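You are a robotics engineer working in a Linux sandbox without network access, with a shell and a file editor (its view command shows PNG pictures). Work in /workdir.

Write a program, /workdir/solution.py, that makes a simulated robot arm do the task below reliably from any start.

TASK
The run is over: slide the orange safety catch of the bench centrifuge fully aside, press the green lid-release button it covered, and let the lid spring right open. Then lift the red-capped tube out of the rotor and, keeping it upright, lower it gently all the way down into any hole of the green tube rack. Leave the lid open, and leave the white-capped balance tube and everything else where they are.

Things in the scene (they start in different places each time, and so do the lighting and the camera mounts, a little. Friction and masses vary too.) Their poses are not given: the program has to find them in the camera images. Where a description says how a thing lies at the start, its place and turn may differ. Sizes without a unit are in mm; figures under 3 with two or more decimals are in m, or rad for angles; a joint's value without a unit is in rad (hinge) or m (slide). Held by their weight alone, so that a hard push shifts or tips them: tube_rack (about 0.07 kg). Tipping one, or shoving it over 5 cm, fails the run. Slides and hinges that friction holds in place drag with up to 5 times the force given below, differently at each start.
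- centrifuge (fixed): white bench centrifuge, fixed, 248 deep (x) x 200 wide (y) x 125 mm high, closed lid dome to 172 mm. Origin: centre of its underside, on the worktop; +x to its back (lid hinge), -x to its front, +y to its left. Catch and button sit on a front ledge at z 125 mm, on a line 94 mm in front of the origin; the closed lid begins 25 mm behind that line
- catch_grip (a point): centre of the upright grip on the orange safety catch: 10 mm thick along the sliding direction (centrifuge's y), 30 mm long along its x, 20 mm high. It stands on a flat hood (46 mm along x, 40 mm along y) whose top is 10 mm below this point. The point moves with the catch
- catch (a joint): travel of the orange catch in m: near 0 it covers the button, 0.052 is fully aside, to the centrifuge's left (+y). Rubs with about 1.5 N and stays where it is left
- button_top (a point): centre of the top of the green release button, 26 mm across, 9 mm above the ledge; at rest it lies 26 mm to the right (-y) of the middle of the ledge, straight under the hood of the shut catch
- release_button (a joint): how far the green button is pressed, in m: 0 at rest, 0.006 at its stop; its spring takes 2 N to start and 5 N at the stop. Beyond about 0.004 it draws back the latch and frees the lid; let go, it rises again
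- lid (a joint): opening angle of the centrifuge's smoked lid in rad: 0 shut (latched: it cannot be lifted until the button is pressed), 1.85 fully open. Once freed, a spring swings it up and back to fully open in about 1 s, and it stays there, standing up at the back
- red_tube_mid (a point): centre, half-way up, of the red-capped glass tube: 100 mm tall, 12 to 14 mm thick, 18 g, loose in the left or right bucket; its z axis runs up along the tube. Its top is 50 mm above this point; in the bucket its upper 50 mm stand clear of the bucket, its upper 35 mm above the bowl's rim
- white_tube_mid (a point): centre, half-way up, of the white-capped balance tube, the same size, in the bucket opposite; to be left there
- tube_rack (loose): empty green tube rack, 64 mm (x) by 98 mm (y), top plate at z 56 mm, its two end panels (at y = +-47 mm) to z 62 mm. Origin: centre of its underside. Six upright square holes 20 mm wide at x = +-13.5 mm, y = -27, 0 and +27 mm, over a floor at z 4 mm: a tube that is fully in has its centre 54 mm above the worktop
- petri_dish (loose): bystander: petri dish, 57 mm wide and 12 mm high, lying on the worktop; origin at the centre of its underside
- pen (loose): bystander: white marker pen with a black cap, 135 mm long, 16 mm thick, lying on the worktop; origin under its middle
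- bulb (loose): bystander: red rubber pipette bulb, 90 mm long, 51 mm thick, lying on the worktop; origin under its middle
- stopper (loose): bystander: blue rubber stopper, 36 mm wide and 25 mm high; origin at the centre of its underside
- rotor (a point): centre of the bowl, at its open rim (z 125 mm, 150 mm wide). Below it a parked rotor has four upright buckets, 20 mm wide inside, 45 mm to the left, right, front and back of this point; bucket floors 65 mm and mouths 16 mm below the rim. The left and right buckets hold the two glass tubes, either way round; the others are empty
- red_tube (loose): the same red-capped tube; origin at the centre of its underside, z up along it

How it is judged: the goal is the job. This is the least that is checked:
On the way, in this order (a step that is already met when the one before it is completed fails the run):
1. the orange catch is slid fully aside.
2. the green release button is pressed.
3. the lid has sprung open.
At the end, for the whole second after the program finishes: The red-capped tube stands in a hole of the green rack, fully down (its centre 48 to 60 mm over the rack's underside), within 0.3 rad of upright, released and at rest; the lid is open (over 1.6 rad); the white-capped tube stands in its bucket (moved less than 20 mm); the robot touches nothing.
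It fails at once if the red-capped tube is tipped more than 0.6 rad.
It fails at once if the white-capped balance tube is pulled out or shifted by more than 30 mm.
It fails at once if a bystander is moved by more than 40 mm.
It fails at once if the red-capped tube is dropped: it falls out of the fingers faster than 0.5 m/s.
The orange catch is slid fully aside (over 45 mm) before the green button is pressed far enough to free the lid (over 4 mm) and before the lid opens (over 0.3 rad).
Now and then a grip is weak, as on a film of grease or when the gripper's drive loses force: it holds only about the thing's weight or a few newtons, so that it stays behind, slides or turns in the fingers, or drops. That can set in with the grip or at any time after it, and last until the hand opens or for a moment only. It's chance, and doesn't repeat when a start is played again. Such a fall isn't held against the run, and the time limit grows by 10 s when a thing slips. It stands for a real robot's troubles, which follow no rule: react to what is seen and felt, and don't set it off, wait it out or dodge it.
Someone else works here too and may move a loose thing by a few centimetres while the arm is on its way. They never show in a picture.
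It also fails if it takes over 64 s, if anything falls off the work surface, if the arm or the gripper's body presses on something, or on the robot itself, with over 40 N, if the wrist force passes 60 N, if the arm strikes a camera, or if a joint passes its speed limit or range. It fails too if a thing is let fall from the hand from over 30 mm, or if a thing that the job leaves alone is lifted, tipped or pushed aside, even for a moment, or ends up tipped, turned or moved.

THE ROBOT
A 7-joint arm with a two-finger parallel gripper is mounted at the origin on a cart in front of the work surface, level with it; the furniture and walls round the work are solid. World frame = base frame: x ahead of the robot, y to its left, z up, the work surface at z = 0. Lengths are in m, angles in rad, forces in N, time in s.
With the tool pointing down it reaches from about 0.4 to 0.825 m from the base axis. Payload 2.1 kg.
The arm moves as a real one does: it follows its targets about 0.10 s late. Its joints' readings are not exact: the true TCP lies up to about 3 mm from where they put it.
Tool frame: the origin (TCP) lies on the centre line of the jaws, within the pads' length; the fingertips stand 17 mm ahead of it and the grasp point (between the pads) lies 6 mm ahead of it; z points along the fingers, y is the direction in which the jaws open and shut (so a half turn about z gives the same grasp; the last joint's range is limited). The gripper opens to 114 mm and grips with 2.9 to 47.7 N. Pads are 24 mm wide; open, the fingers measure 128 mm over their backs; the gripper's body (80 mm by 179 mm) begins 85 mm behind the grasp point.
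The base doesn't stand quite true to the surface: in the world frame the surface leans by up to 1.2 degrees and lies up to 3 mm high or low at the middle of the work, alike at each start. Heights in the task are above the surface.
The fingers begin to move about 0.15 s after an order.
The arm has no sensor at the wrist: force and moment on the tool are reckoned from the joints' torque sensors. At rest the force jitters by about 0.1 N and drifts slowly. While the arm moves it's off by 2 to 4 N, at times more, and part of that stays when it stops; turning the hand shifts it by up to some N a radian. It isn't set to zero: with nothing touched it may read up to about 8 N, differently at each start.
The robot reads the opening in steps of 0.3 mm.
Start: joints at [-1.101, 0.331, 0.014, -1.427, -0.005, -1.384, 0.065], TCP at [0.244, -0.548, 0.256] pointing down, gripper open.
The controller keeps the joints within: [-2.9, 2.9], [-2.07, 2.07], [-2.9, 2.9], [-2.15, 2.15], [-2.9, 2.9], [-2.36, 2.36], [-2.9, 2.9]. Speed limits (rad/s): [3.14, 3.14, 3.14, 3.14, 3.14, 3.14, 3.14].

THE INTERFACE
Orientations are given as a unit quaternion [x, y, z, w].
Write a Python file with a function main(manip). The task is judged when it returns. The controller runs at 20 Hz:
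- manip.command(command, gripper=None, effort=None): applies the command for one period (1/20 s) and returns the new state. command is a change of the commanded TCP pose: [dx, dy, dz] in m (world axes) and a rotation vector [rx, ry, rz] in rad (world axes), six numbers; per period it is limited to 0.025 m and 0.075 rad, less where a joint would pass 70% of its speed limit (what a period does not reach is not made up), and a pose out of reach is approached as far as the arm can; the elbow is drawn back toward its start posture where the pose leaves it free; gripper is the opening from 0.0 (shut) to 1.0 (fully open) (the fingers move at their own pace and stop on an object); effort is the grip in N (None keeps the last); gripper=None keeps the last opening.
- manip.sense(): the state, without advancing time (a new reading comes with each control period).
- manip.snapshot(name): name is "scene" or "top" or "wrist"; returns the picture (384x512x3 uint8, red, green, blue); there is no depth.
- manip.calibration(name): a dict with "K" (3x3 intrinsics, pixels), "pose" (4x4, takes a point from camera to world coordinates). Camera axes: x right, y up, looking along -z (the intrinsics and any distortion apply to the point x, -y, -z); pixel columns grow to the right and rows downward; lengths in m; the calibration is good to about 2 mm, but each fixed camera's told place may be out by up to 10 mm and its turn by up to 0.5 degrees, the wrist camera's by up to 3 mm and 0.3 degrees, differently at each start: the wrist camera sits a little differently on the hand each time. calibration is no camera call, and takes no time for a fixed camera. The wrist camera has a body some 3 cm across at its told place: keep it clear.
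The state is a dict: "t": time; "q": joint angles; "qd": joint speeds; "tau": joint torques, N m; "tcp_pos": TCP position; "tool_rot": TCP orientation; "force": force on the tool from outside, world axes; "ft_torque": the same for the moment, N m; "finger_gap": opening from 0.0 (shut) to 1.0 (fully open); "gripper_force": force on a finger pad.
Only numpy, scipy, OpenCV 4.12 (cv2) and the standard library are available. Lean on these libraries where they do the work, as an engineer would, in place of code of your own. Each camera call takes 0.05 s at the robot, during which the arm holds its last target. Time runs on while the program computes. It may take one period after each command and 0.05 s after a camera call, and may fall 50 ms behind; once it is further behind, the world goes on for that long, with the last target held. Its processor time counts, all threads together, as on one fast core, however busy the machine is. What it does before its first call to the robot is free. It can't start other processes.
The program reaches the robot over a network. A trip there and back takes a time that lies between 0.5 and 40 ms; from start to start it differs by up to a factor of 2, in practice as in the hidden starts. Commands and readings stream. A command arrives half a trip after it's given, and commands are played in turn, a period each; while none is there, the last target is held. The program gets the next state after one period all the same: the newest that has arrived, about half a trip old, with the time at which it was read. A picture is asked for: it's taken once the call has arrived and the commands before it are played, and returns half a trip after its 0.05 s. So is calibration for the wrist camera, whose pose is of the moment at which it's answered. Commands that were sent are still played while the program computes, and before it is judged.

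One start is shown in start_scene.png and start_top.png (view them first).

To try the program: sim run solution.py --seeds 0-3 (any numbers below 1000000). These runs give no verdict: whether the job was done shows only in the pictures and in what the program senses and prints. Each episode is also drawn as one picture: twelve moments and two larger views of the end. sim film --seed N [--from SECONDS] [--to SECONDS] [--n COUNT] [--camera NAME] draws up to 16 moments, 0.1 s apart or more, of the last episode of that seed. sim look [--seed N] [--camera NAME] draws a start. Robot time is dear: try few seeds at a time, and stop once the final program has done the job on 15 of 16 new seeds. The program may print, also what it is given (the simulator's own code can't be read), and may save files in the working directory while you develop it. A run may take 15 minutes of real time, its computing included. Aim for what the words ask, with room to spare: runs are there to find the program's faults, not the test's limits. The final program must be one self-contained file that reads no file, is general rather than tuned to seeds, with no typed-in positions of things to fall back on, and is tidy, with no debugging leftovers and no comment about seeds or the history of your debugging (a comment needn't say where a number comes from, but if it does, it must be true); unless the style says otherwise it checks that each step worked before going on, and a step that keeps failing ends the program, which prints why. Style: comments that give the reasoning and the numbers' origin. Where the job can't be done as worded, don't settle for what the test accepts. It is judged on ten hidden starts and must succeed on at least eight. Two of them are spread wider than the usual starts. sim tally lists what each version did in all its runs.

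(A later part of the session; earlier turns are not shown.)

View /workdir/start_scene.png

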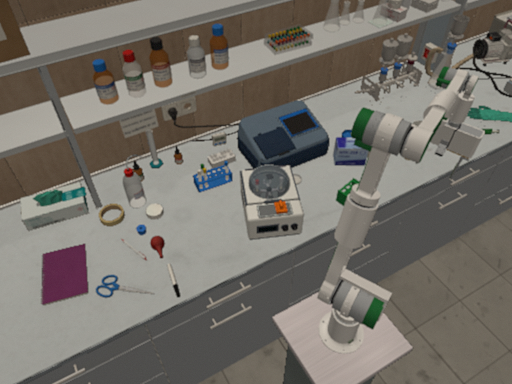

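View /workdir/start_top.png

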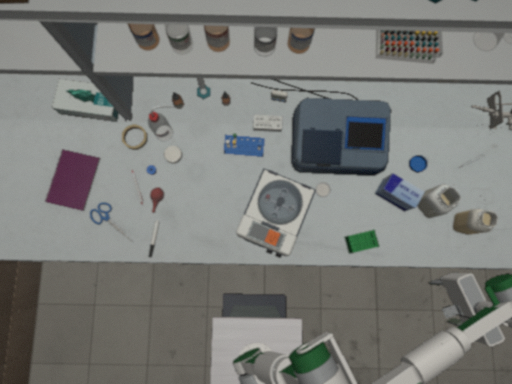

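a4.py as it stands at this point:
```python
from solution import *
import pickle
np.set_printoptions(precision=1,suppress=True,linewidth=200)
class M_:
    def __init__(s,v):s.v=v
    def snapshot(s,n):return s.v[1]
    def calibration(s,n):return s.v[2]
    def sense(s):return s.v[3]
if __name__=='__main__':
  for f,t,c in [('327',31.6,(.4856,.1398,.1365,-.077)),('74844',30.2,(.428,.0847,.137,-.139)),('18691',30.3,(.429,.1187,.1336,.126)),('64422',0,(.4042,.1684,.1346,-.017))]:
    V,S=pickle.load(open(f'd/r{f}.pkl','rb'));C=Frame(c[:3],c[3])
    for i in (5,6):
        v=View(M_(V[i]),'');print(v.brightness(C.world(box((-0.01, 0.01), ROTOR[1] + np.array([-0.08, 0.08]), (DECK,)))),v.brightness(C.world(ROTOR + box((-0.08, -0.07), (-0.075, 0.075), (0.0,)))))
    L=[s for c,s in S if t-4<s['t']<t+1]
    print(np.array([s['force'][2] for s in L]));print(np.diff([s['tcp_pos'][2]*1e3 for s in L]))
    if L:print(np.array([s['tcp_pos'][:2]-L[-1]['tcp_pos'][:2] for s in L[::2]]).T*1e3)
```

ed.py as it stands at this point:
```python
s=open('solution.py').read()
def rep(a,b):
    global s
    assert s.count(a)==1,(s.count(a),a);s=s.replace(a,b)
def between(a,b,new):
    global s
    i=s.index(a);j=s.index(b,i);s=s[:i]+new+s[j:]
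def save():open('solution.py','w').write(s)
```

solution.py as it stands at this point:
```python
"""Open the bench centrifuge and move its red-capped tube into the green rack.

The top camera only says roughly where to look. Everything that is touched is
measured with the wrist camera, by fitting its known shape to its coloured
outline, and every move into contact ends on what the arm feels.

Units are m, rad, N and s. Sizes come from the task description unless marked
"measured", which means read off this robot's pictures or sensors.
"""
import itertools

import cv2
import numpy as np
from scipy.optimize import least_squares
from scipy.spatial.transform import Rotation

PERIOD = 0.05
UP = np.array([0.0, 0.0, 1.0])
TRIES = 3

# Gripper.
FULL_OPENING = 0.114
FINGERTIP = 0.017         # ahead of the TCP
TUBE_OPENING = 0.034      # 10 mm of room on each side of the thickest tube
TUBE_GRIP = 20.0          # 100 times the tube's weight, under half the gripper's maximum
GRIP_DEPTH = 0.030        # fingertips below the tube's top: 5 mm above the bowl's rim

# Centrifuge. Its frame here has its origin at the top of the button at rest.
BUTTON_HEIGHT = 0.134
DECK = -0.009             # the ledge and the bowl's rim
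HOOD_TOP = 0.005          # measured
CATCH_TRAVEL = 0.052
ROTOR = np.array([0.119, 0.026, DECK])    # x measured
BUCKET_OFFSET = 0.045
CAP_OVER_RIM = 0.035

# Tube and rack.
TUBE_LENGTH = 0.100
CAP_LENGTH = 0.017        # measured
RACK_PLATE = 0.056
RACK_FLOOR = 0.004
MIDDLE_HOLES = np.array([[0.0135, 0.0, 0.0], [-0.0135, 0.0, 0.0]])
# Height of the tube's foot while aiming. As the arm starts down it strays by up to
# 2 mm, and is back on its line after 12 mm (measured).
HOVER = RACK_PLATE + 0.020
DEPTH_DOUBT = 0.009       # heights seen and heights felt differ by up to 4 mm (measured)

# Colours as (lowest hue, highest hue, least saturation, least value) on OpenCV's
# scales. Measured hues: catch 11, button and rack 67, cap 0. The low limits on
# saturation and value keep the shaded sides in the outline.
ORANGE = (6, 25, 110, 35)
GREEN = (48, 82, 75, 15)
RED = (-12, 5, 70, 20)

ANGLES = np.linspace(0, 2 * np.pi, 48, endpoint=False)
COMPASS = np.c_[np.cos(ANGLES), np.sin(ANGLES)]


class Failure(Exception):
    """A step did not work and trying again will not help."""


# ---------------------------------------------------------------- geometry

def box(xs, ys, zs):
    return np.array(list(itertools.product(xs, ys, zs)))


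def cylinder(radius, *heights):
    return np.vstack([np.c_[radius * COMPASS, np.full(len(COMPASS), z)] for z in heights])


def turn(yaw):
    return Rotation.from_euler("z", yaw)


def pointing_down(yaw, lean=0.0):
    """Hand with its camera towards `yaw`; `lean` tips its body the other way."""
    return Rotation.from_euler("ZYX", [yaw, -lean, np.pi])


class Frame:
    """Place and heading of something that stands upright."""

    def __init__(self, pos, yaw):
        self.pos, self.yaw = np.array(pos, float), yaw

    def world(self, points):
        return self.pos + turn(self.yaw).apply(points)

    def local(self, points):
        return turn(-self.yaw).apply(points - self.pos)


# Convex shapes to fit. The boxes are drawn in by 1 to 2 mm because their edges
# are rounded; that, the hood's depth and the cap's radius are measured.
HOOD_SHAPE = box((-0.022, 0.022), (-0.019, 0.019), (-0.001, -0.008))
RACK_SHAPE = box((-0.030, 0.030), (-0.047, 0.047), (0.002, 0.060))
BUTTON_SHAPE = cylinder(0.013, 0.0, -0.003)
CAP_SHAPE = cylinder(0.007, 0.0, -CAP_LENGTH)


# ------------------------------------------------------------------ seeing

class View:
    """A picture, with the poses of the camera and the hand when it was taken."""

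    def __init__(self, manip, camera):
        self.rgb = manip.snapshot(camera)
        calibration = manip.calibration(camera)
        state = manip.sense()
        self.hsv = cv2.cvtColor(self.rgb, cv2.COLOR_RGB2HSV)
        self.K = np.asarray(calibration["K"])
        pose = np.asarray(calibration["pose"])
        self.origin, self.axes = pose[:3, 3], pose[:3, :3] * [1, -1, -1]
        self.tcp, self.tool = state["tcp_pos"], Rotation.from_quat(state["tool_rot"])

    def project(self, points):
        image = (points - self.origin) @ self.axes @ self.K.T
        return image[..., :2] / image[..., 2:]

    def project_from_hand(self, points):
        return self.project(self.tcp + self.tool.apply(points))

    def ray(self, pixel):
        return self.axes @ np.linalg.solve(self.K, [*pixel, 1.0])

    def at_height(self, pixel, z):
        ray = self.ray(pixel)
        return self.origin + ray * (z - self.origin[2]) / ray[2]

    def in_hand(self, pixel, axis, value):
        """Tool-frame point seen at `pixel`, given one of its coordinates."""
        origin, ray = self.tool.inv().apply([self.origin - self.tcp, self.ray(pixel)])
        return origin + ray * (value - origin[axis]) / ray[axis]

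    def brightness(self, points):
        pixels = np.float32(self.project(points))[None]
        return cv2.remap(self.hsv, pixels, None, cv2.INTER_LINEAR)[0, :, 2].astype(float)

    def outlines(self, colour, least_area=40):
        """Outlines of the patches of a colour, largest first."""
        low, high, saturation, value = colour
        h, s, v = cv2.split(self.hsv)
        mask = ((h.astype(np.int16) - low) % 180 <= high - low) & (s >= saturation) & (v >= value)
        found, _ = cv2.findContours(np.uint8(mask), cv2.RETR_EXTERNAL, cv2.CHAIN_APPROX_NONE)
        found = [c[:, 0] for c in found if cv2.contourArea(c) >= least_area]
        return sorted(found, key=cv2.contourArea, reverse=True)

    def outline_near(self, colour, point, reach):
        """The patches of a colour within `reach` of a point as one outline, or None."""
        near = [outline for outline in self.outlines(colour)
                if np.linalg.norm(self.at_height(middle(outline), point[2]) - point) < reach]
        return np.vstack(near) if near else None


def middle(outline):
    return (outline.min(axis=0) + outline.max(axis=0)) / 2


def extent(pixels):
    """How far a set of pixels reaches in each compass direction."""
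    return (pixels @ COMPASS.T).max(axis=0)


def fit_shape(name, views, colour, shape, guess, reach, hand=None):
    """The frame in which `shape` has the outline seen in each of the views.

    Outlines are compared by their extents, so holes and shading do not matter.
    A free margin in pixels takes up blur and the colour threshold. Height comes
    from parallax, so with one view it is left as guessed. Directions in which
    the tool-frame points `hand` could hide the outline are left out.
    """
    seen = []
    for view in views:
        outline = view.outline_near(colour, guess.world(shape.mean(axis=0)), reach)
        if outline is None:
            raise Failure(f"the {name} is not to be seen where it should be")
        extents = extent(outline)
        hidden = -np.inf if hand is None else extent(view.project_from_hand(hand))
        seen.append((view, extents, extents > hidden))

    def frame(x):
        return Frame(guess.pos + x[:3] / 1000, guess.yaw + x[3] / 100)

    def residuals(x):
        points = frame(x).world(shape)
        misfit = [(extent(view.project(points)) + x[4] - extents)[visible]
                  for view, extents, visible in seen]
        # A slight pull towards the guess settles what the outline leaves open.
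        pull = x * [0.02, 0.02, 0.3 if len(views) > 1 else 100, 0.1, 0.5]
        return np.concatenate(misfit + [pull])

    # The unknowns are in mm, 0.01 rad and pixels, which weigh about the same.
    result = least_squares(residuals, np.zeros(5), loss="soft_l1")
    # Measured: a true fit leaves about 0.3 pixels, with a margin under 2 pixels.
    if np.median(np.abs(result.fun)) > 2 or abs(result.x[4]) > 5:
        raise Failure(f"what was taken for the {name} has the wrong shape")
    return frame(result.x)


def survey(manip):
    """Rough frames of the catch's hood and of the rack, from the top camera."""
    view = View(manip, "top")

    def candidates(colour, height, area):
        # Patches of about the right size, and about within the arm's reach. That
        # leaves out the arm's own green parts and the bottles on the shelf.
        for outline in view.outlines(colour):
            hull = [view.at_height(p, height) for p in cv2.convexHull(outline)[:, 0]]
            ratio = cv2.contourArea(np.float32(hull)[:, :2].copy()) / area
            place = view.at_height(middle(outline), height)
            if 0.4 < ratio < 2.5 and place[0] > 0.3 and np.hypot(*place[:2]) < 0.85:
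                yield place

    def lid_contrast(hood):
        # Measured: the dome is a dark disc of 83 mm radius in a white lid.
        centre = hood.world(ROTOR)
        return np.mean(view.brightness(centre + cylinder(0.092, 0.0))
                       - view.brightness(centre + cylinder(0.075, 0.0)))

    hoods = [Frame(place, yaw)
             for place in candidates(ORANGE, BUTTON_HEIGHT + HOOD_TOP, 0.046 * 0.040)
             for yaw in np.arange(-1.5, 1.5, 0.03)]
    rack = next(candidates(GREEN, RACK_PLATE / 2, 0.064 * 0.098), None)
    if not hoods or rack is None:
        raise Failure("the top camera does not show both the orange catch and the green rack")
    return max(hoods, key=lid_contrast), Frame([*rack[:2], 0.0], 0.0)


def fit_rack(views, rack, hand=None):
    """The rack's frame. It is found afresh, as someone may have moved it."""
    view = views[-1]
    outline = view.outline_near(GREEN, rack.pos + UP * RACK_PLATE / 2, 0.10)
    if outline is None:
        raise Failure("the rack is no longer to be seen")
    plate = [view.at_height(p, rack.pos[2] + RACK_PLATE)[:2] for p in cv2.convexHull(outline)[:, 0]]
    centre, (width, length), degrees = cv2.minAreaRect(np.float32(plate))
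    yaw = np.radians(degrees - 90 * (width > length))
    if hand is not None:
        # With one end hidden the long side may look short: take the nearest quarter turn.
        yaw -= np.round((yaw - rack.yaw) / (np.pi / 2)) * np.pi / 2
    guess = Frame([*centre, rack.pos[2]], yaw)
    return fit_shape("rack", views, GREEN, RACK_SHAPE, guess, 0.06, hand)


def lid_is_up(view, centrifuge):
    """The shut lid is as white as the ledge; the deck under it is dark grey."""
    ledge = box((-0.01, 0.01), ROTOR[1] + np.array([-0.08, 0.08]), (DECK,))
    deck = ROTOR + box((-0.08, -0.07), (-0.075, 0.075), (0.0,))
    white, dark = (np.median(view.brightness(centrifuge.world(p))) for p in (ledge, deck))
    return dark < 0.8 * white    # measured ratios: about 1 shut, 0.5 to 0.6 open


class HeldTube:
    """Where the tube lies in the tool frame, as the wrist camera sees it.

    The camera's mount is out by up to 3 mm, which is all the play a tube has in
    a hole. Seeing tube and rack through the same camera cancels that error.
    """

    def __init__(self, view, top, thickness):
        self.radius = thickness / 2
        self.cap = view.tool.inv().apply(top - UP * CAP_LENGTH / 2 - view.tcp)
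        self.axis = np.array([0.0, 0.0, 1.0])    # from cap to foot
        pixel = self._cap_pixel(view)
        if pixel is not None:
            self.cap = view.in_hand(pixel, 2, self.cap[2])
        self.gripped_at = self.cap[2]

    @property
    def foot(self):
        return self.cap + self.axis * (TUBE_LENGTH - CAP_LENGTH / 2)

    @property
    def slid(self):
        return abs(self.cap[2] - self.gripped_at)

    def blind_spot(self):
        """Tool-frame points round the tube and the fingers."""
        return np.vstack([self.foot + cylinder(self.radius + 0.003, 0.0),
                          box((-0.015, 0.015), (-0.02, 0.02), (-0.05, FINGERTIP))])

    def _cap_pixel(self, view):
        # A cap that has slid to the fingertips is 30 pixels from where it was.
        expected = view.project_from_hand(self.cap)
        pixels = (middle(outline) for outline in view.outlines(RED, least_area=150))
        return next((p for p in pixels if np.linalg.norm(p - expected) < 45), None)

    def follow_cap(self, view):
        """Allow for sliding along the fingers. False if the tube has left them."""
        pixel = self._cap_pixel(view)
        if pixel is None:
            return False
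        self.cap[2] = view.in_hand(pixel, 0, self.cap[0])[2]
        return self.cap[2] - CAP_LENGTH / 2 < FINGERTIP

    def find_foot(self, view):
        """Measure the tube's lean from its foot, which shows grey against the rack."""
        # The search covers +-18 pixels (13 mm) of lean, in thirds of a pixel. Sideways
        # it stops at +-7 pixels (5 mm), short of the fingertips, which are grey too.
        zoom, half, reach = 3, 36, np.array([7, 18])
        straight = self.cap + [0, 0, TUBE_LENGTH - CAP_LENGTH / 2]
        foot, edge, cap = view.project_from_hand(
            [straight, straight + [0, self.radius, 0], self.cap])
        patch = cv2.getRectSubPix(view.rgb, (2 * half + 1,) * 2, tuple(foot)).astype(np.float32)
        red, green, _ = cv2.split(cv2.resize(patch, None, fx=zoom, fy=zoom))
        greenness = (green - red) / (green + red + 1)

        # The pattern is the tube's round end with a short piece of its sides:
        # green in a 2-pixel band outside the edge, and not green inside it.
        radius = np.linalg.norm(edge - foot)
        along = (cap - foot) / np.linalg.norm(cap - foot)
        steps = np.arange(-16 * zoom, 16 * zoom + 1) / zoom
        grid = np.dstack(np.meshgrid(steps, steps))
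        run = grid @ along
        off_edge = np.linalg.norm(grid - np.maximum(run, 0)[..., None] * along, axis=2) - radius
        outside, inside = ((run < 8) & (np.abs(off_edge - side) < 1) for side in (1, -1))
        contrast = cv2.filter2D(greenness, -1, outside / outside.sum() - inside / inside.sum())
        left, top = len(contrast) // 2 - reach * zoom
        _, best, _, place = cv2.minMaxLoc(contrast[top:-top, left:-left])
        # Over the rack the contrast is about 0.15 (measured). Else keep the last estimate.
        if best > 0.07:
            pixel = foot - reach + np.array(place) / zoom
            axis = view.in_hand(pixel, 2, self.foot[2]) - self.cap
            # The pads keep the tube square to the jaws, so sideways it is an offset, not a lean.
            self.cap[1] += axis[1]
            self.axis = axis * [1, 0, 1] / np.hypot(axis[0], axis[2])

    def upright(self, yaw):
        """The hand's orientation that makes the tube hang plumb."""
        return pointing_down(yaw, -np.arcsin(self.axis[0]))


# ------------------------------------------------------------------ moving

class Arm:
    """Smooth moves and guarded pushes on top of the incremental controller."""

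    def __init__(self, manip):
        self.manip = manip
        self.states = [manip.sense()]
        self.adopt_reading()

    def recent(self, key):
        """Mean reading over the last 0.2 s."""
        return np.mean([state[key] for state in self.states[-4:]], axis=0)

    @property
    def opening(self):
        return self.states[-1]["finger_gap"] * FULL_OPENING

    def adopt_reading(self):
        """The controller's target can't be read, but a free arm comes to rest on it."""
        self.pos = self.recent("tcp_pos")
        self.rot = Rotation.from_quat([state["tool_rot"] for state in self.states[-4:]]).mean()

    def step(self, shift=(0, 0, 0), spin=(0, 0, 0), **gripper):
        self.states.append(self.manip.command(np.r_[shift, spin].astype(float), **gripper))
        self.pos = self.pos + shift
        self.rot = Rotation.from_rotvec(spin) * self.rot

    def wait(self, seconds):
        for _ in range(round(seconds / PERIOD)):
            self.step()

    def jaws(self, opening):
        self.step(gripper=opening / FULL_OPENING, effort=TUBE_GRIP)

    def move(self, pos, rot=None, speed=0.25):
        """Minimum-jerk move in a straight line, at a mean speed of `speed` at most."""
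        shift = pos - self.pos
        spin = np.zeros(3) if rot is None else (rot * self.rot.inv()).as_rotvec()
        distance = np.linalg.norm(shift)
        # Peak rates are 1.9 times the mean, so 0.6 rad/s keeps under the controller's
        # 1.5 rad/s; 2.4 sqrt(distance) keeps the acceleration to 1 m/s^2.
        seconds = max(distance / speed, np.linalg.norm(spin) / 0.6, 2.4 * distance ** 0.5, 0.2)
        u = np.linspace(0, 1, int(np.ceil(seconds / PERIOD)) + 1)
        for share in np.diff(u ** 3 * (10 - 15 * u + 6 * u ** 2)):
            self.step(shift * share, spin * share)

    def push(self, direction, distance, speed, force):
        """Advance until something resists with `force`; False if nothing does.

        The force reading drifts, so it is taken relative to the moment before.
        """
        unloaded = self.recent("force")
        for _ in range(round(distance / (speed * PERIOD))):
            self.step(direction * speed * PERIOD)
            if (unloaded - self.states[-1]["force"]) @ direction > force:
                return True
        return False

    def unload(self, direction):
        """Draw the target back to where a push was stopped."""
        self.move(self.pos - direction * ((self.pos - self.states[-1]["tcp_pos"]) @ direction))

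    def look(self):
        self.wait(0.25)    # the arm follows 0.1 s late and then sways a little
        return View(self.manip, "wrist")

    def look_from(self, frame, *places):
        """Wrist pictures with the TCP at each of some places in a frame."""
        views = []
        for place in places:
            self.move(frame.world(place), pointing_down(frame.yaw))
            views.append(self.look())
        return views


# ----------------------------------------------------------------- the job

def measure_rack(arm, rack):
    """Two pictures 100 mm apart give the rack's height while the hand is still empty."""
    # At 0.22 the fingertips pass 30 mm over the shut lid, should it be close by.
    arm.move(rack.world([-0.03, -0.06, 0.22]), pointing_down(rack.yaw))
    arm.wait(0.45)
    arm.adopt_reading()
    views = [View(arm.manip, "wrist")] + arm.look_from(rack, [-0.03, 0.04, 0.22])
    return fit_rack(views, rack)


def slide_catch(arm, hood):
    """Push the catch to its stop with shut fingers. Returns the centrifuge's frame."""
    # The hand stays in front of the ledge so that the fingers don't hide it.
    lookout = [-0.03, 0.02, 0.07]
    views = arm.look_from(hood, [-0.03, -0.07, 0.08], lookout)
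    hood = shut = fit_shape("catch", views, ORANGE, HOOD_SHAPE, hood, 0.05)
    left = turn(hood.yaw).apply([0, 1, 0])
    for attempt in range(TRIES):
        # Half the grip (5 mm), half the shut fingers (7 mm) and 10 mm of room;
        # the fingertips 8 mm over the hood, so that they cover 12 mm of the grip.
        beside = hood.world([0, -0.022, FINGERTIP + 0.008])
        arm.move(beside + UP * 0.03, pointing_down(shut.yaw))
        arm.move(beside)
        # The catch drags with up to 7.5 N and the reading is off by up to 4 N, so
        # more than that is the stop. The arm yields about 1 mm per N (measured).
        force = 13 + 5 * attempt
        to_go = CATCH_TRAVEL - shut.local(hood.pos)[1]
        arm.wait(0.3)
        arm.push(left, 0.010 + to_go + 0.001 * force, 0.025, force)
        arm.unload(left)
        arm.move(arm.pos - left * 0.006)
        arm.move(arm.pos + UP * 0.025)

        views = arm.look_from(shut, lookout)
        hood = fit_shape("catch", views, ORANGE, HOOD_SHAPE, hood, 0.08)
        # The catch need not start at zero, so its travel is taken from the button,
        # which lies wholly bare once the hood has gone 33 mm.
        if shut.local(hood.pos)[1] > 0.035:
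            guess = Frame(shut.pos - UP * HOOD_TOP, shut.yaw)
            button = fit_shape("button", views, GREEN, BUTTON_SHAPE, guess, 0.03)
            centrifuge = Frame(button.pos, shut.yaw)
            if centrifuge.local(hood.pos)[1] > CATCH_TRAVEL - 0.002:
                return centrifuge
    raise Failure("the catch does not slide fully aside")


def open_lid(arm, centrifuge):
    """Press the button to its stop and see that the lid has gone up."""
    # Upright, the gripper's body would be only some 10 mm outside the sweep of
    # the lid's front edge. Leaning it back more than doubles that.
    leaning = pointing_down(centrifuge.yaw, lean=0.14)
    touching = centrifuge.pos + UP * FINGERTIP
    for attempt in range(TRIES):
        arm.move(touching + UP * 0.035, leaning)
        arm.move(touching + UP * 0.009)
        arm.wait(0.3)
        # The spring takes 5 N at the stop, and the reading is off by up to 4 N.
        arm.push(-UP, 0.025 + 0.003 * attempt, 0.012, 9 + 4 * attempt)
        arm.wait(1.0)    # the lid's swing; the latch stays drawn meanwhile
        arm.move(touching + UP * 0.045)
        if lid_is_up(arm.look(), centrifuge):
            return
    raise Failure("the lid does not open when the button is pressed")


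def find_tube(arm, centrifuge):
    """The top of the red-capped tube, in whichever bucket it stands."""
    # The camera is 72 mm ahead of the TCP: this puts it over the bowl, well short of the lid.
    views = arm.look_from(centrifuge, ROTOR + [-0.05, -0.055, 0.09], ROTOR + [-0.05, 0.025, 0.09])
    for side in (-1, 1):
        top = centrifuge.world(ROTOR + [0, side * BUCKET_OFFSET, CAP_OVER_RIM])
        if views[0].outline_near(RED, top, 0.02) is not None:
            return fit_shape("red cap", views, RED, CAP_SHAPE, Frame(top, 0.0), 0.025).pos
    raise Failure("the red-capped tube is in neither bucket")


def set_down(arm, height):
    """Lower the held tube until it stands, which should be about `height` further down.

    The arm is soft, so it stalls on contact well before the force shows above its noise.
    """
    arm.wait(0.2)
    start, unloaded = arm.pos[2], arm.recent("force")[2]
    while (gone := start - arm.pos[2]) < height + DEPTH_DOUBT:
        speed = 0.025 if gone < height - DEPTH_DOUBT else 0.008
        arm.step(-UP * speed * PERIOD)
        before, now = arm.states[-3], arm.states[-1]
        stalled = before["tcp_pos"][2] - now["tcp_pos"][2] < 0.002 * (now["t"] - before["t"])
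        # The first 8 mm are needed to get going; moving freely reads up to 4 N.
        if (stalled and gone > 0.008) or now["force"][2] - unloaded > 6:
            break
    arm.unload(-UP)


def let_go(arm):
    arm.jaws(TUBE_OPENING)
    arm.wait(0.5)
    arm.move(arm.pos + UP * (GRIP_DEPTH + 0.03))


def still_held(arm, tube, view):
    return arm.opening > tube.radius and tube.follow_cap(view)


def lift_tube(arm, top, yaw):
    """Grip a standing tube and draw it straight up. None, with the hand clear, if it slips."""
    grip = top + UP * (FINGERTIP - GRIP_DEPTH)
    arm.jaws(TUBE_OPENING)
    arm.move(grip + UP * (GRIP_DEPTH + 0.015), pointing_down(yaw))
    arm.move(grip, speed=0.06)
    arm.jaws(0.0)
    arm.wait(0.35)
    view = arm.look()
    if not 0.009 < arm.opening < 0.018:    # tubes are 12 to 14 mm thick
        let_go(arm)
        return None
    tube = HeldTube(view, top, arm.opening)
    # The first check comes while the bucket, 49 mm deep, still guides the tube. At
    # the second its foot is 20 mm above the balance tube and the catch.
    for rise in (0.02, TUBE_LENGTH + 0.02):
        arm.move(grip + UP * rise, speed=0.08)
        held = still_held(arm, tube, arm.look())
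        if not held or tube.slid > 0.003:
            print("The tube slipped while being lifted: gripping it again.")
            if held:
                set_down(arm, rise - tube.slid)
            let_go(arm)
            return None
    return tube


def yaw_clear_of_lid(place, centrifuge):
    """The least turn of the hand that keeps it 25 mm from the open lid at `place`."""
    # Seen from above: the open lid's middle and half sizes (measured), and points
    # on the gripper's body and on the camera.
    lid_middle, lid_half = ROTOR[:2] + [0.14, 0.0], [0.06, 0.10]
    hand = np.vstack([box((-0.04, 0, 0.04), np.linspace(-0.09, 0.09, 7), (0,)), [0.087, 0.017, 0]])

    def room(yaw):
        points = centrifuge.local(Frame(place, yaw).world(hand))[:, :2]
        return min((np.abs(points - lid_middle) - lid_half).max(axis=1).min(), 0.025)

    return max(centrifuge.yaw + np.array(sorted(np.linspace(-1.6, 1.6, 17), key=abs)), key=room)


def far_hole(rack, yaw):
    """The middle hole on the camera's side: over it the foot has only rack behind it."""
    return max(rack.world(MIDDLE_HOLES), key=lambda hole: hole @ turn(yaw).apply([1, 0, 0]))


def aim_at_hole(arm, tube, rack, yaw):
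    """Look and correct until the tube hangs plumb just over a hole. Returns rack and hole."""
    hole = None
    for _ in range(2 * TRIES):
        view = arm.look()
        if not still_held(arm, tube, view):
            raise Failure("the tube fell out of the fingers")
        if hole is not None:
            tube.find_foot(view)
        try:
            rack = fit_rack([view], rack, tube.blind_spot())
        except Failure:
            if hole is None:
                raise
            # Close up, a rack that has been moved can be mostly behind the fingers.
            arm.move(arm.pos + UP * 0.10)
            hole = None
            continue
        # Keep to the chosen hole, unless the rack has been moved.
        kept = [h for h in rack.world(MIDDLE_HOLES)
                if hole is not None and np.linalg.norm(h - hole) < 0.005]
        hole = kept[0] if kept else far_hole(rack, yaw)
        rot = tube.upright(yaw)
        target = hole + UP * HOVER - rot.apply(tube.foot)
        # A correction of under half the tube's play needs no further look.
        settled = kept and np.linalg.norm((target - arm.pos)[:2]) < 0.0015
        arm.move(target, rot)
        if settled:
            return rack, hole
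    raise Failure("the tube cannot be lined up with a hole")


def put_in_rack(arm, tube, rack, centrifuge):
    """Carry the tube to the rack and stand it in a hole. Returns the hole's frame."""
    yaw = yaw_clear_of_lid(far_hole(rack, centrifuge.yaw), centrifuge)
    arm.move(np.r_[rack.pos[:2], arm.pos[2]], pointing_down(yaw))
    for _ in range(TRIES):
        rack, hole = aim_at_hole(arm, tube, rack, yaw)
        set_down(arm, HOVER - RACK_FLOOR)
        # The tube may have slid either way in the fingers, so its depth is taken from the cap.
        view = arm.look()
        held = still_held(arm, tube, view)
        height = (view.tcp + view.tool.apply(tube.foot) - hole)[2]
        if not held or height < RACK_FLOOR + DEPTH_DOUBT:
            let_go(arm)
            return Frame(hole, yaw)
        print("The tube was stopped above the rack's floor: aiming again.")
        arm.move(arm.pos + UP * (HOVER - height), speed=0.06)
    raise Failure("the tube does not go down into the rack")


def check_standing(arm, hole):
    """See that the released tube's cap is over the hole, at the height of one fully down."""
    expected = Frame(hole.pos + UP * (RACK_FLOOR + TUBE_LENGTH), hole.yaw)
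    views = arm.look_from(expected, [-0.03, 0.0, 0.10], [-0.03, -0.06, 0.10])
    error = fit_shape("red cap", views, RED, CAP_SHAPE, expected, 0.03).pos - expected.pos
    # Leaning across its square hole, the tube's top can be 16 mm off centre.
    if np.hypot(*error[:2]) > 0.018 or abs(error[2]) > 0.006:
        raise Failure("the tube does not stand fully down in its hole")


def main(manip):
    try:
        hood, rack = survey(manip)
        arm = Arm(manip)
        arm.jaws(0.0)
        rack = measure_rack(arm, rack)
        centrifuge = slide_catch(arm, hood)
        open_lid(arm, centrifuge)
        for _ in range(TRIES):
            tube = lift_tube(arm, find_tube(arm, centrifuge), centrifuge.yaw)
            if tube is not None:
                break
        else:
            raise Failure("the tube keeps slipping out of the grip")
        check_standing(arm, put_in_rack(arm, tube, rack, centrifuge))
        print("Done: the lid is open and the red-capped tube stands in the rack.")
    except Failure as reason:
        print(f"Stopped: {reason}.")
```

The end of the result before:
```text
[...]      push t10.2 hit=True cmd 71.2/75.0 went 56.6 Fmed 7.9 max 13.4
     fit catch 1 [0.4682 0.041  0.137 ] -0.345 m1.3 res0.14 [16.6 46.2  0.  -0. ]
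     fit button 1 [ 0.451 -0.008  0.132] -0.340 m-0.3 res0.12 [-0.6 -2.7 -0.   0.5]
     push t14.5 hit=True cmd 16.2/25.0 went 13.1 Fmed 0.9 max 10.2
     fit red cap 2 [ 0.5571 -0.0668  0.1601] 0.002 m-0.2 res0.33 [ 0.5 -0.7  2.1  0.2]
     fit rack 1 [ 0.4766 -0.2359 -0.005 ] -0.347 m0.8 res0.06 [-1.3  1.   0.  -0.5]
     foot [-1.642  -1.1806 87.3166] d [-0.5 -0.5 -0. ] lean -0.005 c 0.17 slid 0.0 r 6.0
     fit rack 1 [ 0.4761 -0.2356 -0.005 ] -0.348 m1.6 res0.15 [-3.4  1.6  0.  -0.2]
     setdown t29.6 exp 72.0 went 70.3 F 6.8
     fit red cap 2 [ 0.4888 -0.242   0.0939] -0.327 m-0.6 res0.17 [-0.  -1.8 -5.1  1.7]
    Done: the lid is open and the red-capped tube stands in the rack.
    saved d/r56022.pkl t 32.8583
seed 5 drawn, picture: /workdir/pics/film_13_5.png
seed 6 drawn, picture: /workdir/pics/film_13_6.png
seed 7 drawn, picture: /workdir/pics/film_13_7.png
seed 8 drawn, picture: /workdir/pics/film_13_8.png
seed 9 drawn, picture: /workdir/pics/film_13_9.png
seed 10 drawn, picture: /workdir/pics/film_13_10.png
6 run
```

```bash
cd /workdir; cat > a5.py <<'E'
from a4 import *
import sys
rows=[]
for f in sys.argv[1:]:
    V,S=pickle.load(open(f'd/r{f}.pkl','rb'));ims=[]
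    for i in (7,8,-4,-3,-2,-1):
        v=View(M_(V[i]),'');ks=v.outlines(RED);k=min(ks,key=lambda k:np.linalg.norm(middle(k)-[280,190]));o=np.maximum(middle(k).astype(int)-40,0)
        c=cv2.resize(cv2.convertScaleAbs(v.rgb[o[1]:o[1]+80,o[0]:o[0]+80,::-1],alpha=1.6),None,fx=4,fy=4,interpolation=0)
        for p in np.vstack(ks): cv2.circle(c,tuple((p-o)*4+2),1,(0,255,255),-1)
        ims.append(c)
    rows.append(np.hstack(ims))
cv2.imwrite('m.png',np.vstack(rows))
E
python3 a5.py 13017 56022 2023 84702
```

View /workdir/m.png

View /workdir/pics/film_13_9.png

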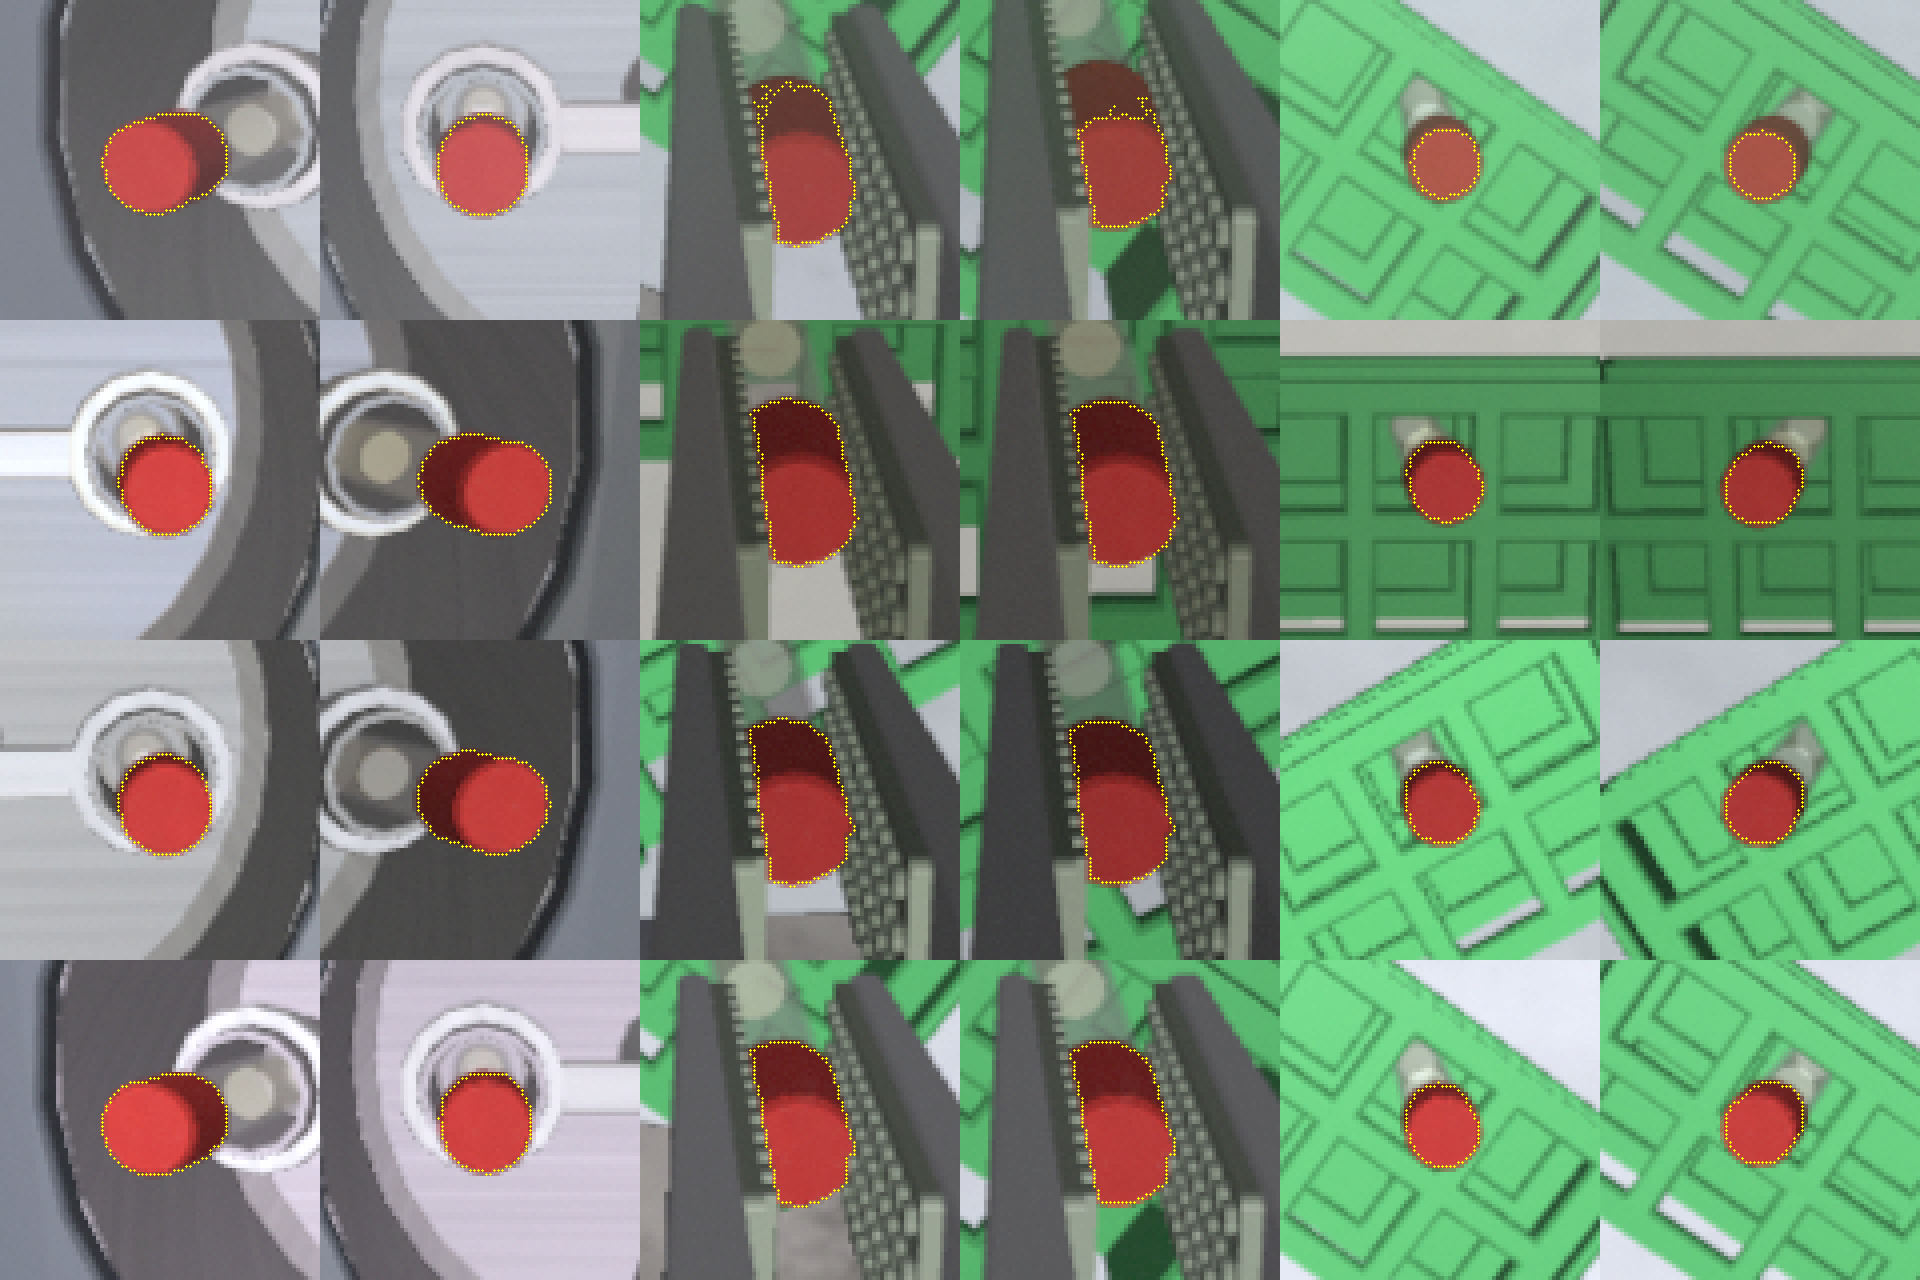

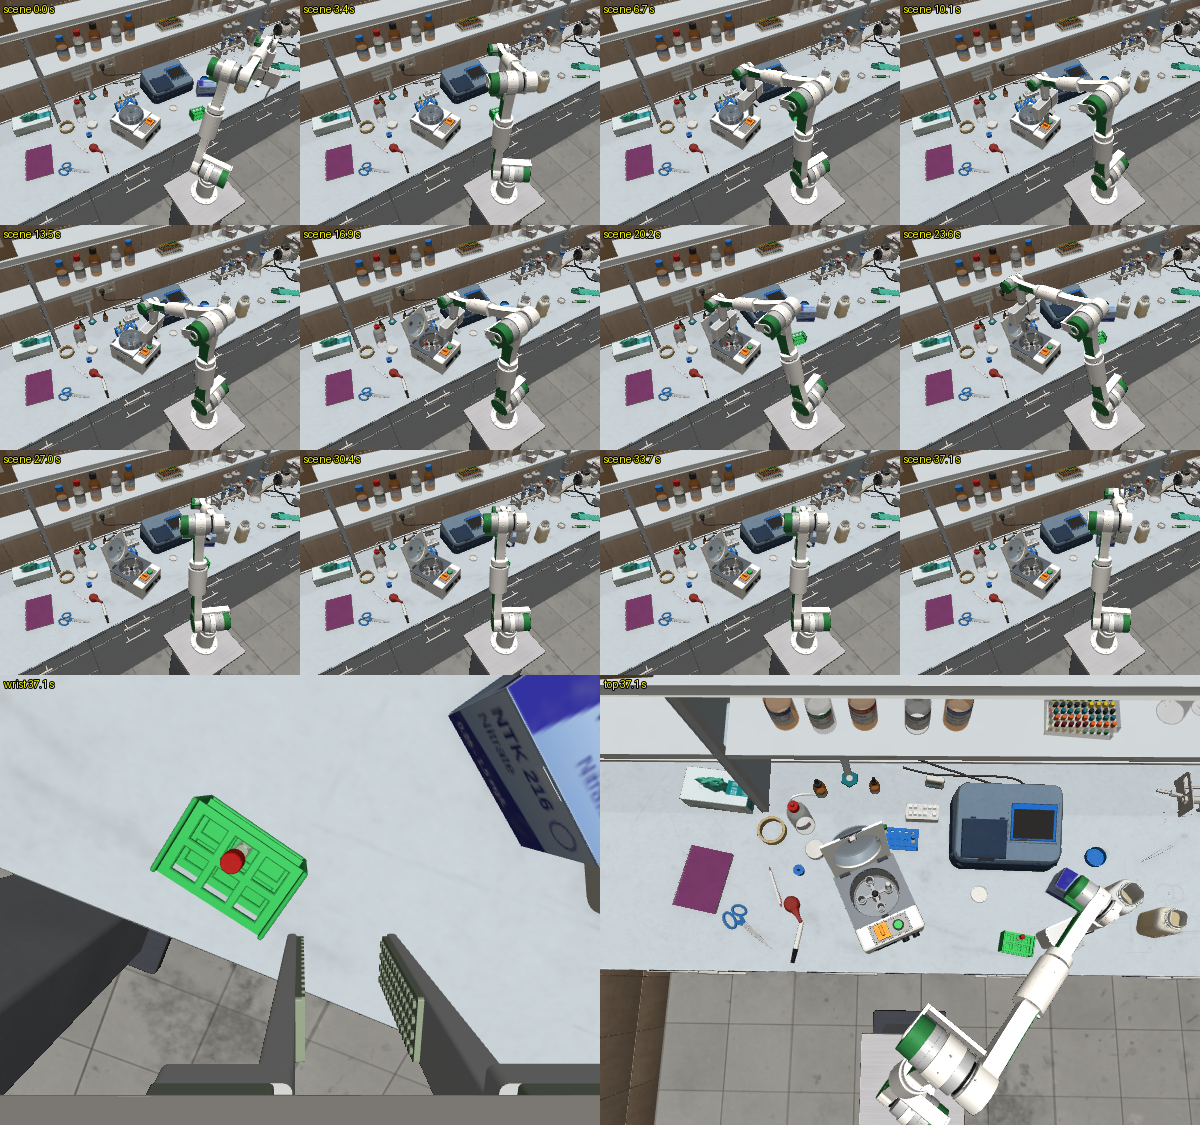

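```bash
cd /workdir; cat > a6.py <<'E'
from a4 import *
import glob
def st(v,c,near,reach=1e9):
    ks=[k for k in v.outlines(c)];k=min(ks,key=lambda k:np.linalg.norm(middle(k)-near)) if near is not None else ks[0]
    m=np.zeros(v.hsv.shape[:2],np.uint8);cv2.fillPoly(m,[k],1);m=cv2.erode(m,np.ones((3,3)));p=v.hsv[m>0].astype(int);p[:,0]=(p[:,0]+30)%180-30
    q=np.percentile(p,[8,50,92],axis=0).astype(int);return 'h%s s%s v%s'%tuple(','.join(map(str,x)) for x in q.T)
for f in glob.glob('d/r*.pkl'):
    V,S=pickle.load(open(f,'rb'))
    if len(V)>30:continue
    W=lambda i:View(M_(V[i]),'')
    h,r=survey(M_(V[0]));t=W(0)
    print(f,'\n top O',st(t,(3,28,70,30),t.project(h.pos)),'| top G',st(t,(45,85,50,15),t.project(r.pos)),'| O',st(W(4),(3,28,80,30),None),'| G',st(W(2),(45,85,50,15),[250,130]),'| B',st(W(5),(45,85,50,15),[320,150]))
    print('  cap',*[st(W(i),(-12,22,55,15),[297,260])+' |' for i in (9,-3)],st(W(-1),(-12,22,55,15),[210,170]))
E
python3 a6.py
```

```text
d/r18691.pkl 
 top O h13,14,16 s153,171,181 v149,160,165 | top G h66,66,67 s136,144,149 v114,123,129 | O h10,13,14 s153,158,165 v136,162,163 | G h66,66,67 s114,121,124 v104,136,140 | B h66,66,66 s117,120,121 v122,127,130
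  cap h0,0,1 s135,165,167 v81,157,160 | h1,1,5 s144,165,170 v53,103,105 | h1,2,4 s134,164,166 v62,120,121
d/r96502.pkl 
 top O h13,14,15 s154,172,181 v158,166,173 | top G h65,65,66 s133,143,147 v114,125,131 | O h10,13,15 s156,165,173 v119,142,142 | G h65,65,66 s119,124,130 v92,126,133 | B h65,65,66 s121,125,129 v107,114,119
  cap h0,0,1 s168,173,180 v58,131,133 | h0,0,1 s164,173,180 v42,95,97 | h0,0,1 s168,172,179 v49,107,109
d/r13017.pkl 
 top O h15,17,18 s147,157,169 v154,163,169 | top G h66,67,68 s133,144,148 v121,132,140 | O h9,13,15 s142,150,159 v120,147,148 | G h66,67,67 s108,118,123 v91,124,129 | B h65,66,66 s111,114,116 v120,124,128
  cap h0,0,1 s127,159,161 v77,127,130 | h1,2,7 s130,159,163 v58,98,99 | h4,4,10 s106,146,148 v65,105,106
d/r56022.pkl 
 top O h10,10,10 s154,164,167 v173,182,189 | top G h65,66,67 s114,118,122 v114,119,123 | O h10,10,11 s166,170,176 v108,140,143 | G h65,66,66 s114,118,128 v61,94,97 | B h65,66,66 s115,118,123 v82,91,94
  cap h0,1,1 s173,177,181 v73,143,145 | h0,1,1 s172,179,185 v49,96,98 | h0,1,1 s174,179,183 v55,100,101
d/r84702.pkl 
 top O h13,14,15 s136,148,154 v147,156,161 | top G h67,68,68 s117,122,126 v119,126,132 | O h10,13,14 s161,167,174 v130,160,161 | G h67,67,68 s122,127,131 v93,133,140 | B h67,67,67 s123,127,131 v110,122,127
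  cap h0,0,1 s171,174,181 v71,133,135 | h0,0,1 s171,176,184 v61,115,117 | h0,0,1 s172,175,179 v67,124,126
d/r327.pkl 
 top O h11,11,12 s159,183,188 v158,177,186 | top G h65,66,67 s138,149,155 v90,106,111 | O h9,10,11 s174,176,180 v100,138,139 | G h66,66,67 s124,131,134 v62,77,80 | B h66,66,67 s126,130,134 v80,86,89
  cap h0,1,1 s169,174,180 v65,151,154 | h0,0,1 s164,175,182 v41,95,97 | h0,0,1 s168,175,180 v40,95,97
d/r74844.pkl 
 top O h10,11,11 s157,174,183 v181,194,203 | top G h66,67,67 s128,136,141 v125,132,139 | O h10,10,11 s162,169,175 v128,169,176 | G h66,66,67 s116,122,129 v100,131,139 | B h66,66,66 s118,124,129 v111,119,125
  cap h0,1,1 s166,174,178 v71,161,167 | h0,1,1 s165,175,181 v47,109,113 | h0,1,1 s172,175,178 v59,143,145
d/r2023.pkl 
 top O h15,16,17 s150,165,175 v159,170,173 | top G h67,67,68 s132,141,145 v139,148,155 | O h11,15,16 s154,161,172 v122,147,148 | G h67,67,67 s125,128,133 v100,136,141 | B h67,67,67 s126,128,132 v122,130,134
  cap h0,0,1 s169,175,181 v67,146,148 | h0,0,1 s166,176,182 v42,93,95 | h0,0,1 s172,176,181 v52,107,108
d/r64422.pkl 
 top O h14,15,16 s145,167,176 v147,156,163 | top G h66,66,67 s128,141,146 v122,137,144 | O h11,15,16 s150,156,171 v139,169,170 | G h66,66,67 s116,120,132 v80,126,132 | B h66,66,66 s115,120,125 v150,161,168
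  cap h0,0,1 s167,173,180 v57,135,138 | h0,0,1 s167,173,181 v47,112,114 | h0,0,1 s170,173,180 v51,106,108
```

```bash
cd /workdir; python3 - <<'E'
from ed import *
between("# Colours as (lowest","ANGLES =",'''# Colours as (lowest hue, highest hue, least saturation, least value) on OpenCV's
# scales. Measured hues: catch 9 to 18, button and rack 65 to 68, cap 0, or up to 10
# in the haze of a bright rack. Catch and cap are told apart by where they are.
# The low limits on saturation and value keep the shaded sides in the outline.
ORANGE = (5, 27, 100, 35)
GREEN = (48, 82, 70, 15)
RED = (-12, 14, 70, 20)

''')
rep("""        pixels = (middle(outline) for outline in view.outlines(RED, least_area=150))
        return next((p for p in pixels if np.linalg.norm(p - expected) < 45), None)
""","""        shifts = [middle(outline) - expected for outline in view.outlines(RED, least_area=150)]
        shift = min(shifts, key=np.linalg.norm, default=np.inf)
        return expected + shift if np.linalg.norm(shift) < 45 else None
""")
rep("""        self.wait(0.25)    # the arm follows 0.1 s late and then sways a little
""","""        self.wait(0.25)    # the arm follows 0.1 s late and then sways a little
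        # The sway is under 2 mm (measured). Further off, the pose was out of reach
        # and the controller has cut the target short.
        if np.linalg.norm(self.states[-1]["tcp_pos"] - self.pos) > 0.004:
            self.wait(0.3)
            self.adopt_reading()
""")
rep("arm.push(left, 0.010 + to_go + 0.001 * force, 0.025, force)","arm.push(left, 0.010 + to_go + 0.0013 * force, 0.025, force)")
rep("The arm yields about 1 mm per N (measured).","The arm yields up to 1.3 mm per N (measured).")
rep("CATCH_TRAVEL - 0.002:","CATCH_TRAVEL - 0.003:")
rep("CAP_OVER_RIM = 0.035\n","BUCKET_DEPTH = 0.049\nCAP_OVER_RIM = 0.035\n")
between("def find_tube","def yaw_clear_of_lid",'''def find_tube(arm, centrifuge):
    """The top of the red-capped tube, and the hand's orientation for gripping it."""
    # The camera is 72 mm ahead of the TCP: this puts it over the bowl, well short of the lid.
    views = arm.look_from(centrifuge, ROTOR + [-0.05, -0.055, 0.09], ROTOR + [-0.05, 0.025, 0.09])
    for side in (-1, 1):
        centred = centrifuge.world(ROTOR + [0, side * BUCKET_OFFSET, CAP_OVER_RIM])
        if views[0].outline_near(RED, centred, 0.025) is not None:
            break
    else:
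        raise Failure("the red-capped tube is in neither bucket")
    top = fit_shape("red cap", views, RED, CAP_SHAPE, Frame(centred, 0.0), 0.025).pos
    # A top further off centre than the bucket's 4 mm of play means that the tube leans
    # on the mouth, by up to 0.16 rad. The hand follows at most half of that, which
    # keeps the camera clear of the lid; the rest is taken out over the rack.
    spin = np.cross(UP, top - centred)
    offset = max(np.linalg.norm(spin), 0.004)
    lean = min((offset - 0.004) / (TUBE_LENGTH - BUCKET_DEPTH), 0.08)
    return top, Rotation.from_rotvec(spin / offset * lean) * pointing_down(centrifuge.yaw)


def still_held(arm, tube, view):
    return arm.opening > tube.radius and tube.follow_cap(view)


def foot_of(arm, tube):
    return arm.pos + arm.rot.apply(tube.foot)


def set_down(arm, tube, floor):
    """Lower the held tube until it stands. False if it is stopped above the height `floor`.

    The arm is soft, so it stalls on contact well before the force shows above its noise.
    """
    arm.wait(0.2)
    start, unloaded = arm.pos[2], arm.recent("force")[2]
    while (height := foot_of(arm, tube)[2] - floor) > -DEPTH_DOUBT:
        speed = 0.025 if height > DEPTH_DOUBT else 0.008
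        arm.step(-UP * speed * PERIOD)
        before, now = arm.states[-3], arm.states[-1]
        stalled = before["tcp_pos"][2] - now["tcp_pos"][2] < 0.002 * (now["t"] - before["t"])
        # The first 8 mm are for getting going; a free move may read up to 4 N.
        if (stalled and start - arm.pos[2] > 0.008) or now["force"][2] - unloaded > 6:
            break
    arm.unload(-UP)
    # The tube may have slid either way in the fingers, so its depth is taken from the
    # cap. One that has slid right out has gone down the hole by itself.
    return not still_held(arm, tube, arm.look()) or foot_of(arm, tube)[2] < floor + DEPTH_DOUBT


def let_go(arm):
    arm.jaws(TUBE_OPENING)
    arm.wait(0.5)
    arm.move(arm.pos + UP * (GRIP_DEPTH + 0.03))


def lift_tube(arm, top, rot):
    """Grip the tube and draw it straight up. None, with the hand clear, if the grip is bad."""
    along = rot.apply([0, 0, 1])
    grip = top + along * (GRIP_DEPTH - FINGERTIP)
    arm.jaws(TUBE_OPENING)
    arm.move(grip - along * (GRIP_DEPTH + 0.015), rot)
    arm.move(grip, speed=0.06)
    arm.jaws(0.0)
    arm.wait(0.35)
    view = arm.look()
    if not 0.009 < arm.opening < 0.018:    # tubes are 12 to 14 mm thick
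        print("The fingers did not close on the tube.")
        let_go(arm)
        return None
    tube = HeldTube(view, top, arm.opening)
    # The first check comes while the bucket still guides the tube. At the second
    # its foot is 20 mm above the balance tube and the catch.
    clear = TUBE_LENGTH + 0.02
    for rise in (0.02, clear):
        arm.move(grip + UP * rise, speed=0.1)
        held = still_held(arm, tube, arm.look())
        # The cap's place is good to about 1 mm (measured), so 3 mm is a real slide.
        if held and tube.slid < 0.003 and arm.recent("gripper_force") > TUBE_GRIP / 2:
            continue
        print("The grip is weak: standing the tube in its bucket to grip it afresh.")
        if held:
            arm.move(grip + UP * min(rise, tube.slid + BUCKET_DEPTH + 0.02))
        if not held or set_down(arm, tube, top[2] - TUBE_LENGTH):
            let_go(arm)
            return None
        print("The tube missed the bucket, so it cannot be let go: carrying on with it.")
        arm.move(grip + UP * clear, speed=0.1)
        break
    return tube


''')
between("        set_down(arm, HOVER - RACK_FLOOR)","    raise Failure(\"the tube does not go down",'''        if set_down(arm, tube, hole[2] + RACK_FLOOR):
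            # Had the rack been moved since the last look, this could be the bare worktop.
            rack = fit_rack([arm.look()], rack, tube.blind_spot())
            foot = foot_of(arm, tube)
            if np.all(np.abs(rack.local(foot)[:2]) < RACK_SHAPE.max(axis=0)[:2]):
                let_go(arm)
                return Frame([*foot[:2], hole[2]], yaw)
        print("The tube did not reach the rack's floor: aiming again.")
        arm.move(arm.pos + UP * (hole[2] + HOVER - foot_of(arm, tube)[2]), speed=0.06)
''')
rep("[-0.03, -0.06, 0.10])","[-0.03, -0.08, 0.10])")
rep("""    # Leaning across its square hole, the tube's top can be 16 mm off centre.
    if np.hypot(*error[:2]) > 0.018 or abs(error[2]) > 0.006:""","""    # Leaning across its square hole, the tube's top can be 16 mm off centre.
    if np.hypot(*error[:2]) > 0.018 or abs(error[2]) > DEPTH_DOUBT:""")
rep("lift_tube(arm, find_tube(arm, centrifuge), centrifuge.yaw)","lift_tube(arm, *find_tube(arm, centrifuge))")
rep('"the tube keeps slipping out of the grip"','"the tube cannot be gripped firmly"')
save()
d=open('dbg.txt').read();i=d.index('def set_down');j=d.index('_mm=cv2')
open('dbg.txt','w').write(d[:i]+'''def set_down(a,t,fl):
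    n=len(a.states);r=_sd(a,t,fl);print(" setdown %s t%.1f left %.1f F %.1f"%(r,a.states[-1]["t"],(foot_of(a,t)[2]-fl)*1e3,max(s["force"][2] for s in a.states[n:])-a.states[n+3]["force"][2]));return r
'''+d[j:])
E
cat > a7.py <<'E'
from a4 import *
import glob,solution
np.set_printoptions(precision=3)
for f in glob.glob('d/r*.pkl'):
    V,S=pickle.load(open(f,'rb'))
    if len(V)>30:continue
    W=lambda i:View(M_(V[i]),'')
    Q=np.array([s['q'] for c,s in S]);i=Q[:,3].argmin();p=S[i][1]['tcp_pos']
    h,r=survey(M_(V[0]));r=fit_rack([W(1),W(2)],r)
    v=W(9);t=HeldTube(v,v.tcp+UP*.013,.012);sl=[]
    for k in range(10,len(V)-2): t.follow_cap(W(k));sl.append(round(t.slid*1e3,1))
    a=fit_rack([W(-4)],r,t.blind_spot());b=fit_rack([W(-3)],r,t.blind_spot());c=fit_rack([W(-2),W(-1)],r)
    print(f,'q4',Q[i,3].round(2),'r %.3f z %.3f'%(np.hypot(*p[:2]),p[2]),'bottom-hover',(b.pos-a.pos)*1e3,'end-hover',(c.pos-a.pos)*1e3,*sl)
E
python3 a7.py
```

```text
d/r18691.pkl q4 -2.06 r 0.446 z 0.146 bottom-hover [-0.12   0.076  0.   ] end-hover [-0.559  0.097  1.114] 0.0 0.5 0.0 0.0 0.5
d/r96502.pkl q4 -1.93 r 0.434 z 0.220 bottom-hover [-0.554  0.196  0.   ] end-hover [-0.223  0.138  0.92 ] 0.0 0.5 0.0 0.0 0.0 0.0
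d/r13017.pkl q4 -1.97 r 0.483 z 0.146 bottom-hover [-0.413  0.248  0.   ] end-hover [-0.057 -0.82   2.632] 0.0 0.5 0.0 0.6 0.0 0.0 0.5
d/r56022.pkl q4 -2.05 r 0.452 z 0.145 bottom-hover [-0.155  0.281  0.   ] end-hover [-1.109  0.523 -1.209] 0.0 0.0 0.0 0.0 0.0
d/r84702.pkl q4 -2.05 r 0.449 z 0.145 bottom-hover [-0.706 -0.285  0.   ] end-hover [-1.424 -0.706 -0.1  ] 0.0 0.6 0.0 0.0 0.0 0.0
d/r327.pkl q4 -1.93 r 0.506 z 0.147 bottom-hover [-0.839  0.151 -0.   ] end-hover [-0.857 -0.385  0.156] 0.0 0.6 0.6 0.6 0.5 0.0
d/r74844.pkl q4 -2.08 r 0.438 z 0.146 bottom-hover [-0.658  0.194 -0.   ] end-hover [-1.137  0.048 -2.255] 0.0 0.0 0.0 0.0 0.0 0.0
d/r2023.pkl q4 -2.07 r 0.440 z 0.145 bottom-hover [-0.275  0.022  0.   ] end-hover [-0.969 -0.514 -1.51 ] 0.0 0.5 0.0 0.0 0.0
d/r64422.pkl q4 -2.07 r 0.438 z 0.146 bottom-hover [-0.423  0.038  0.   ] end-hover [-0.612 -0.209 -1.406] 0.6 0.0 0.0 0.5 9.8
```

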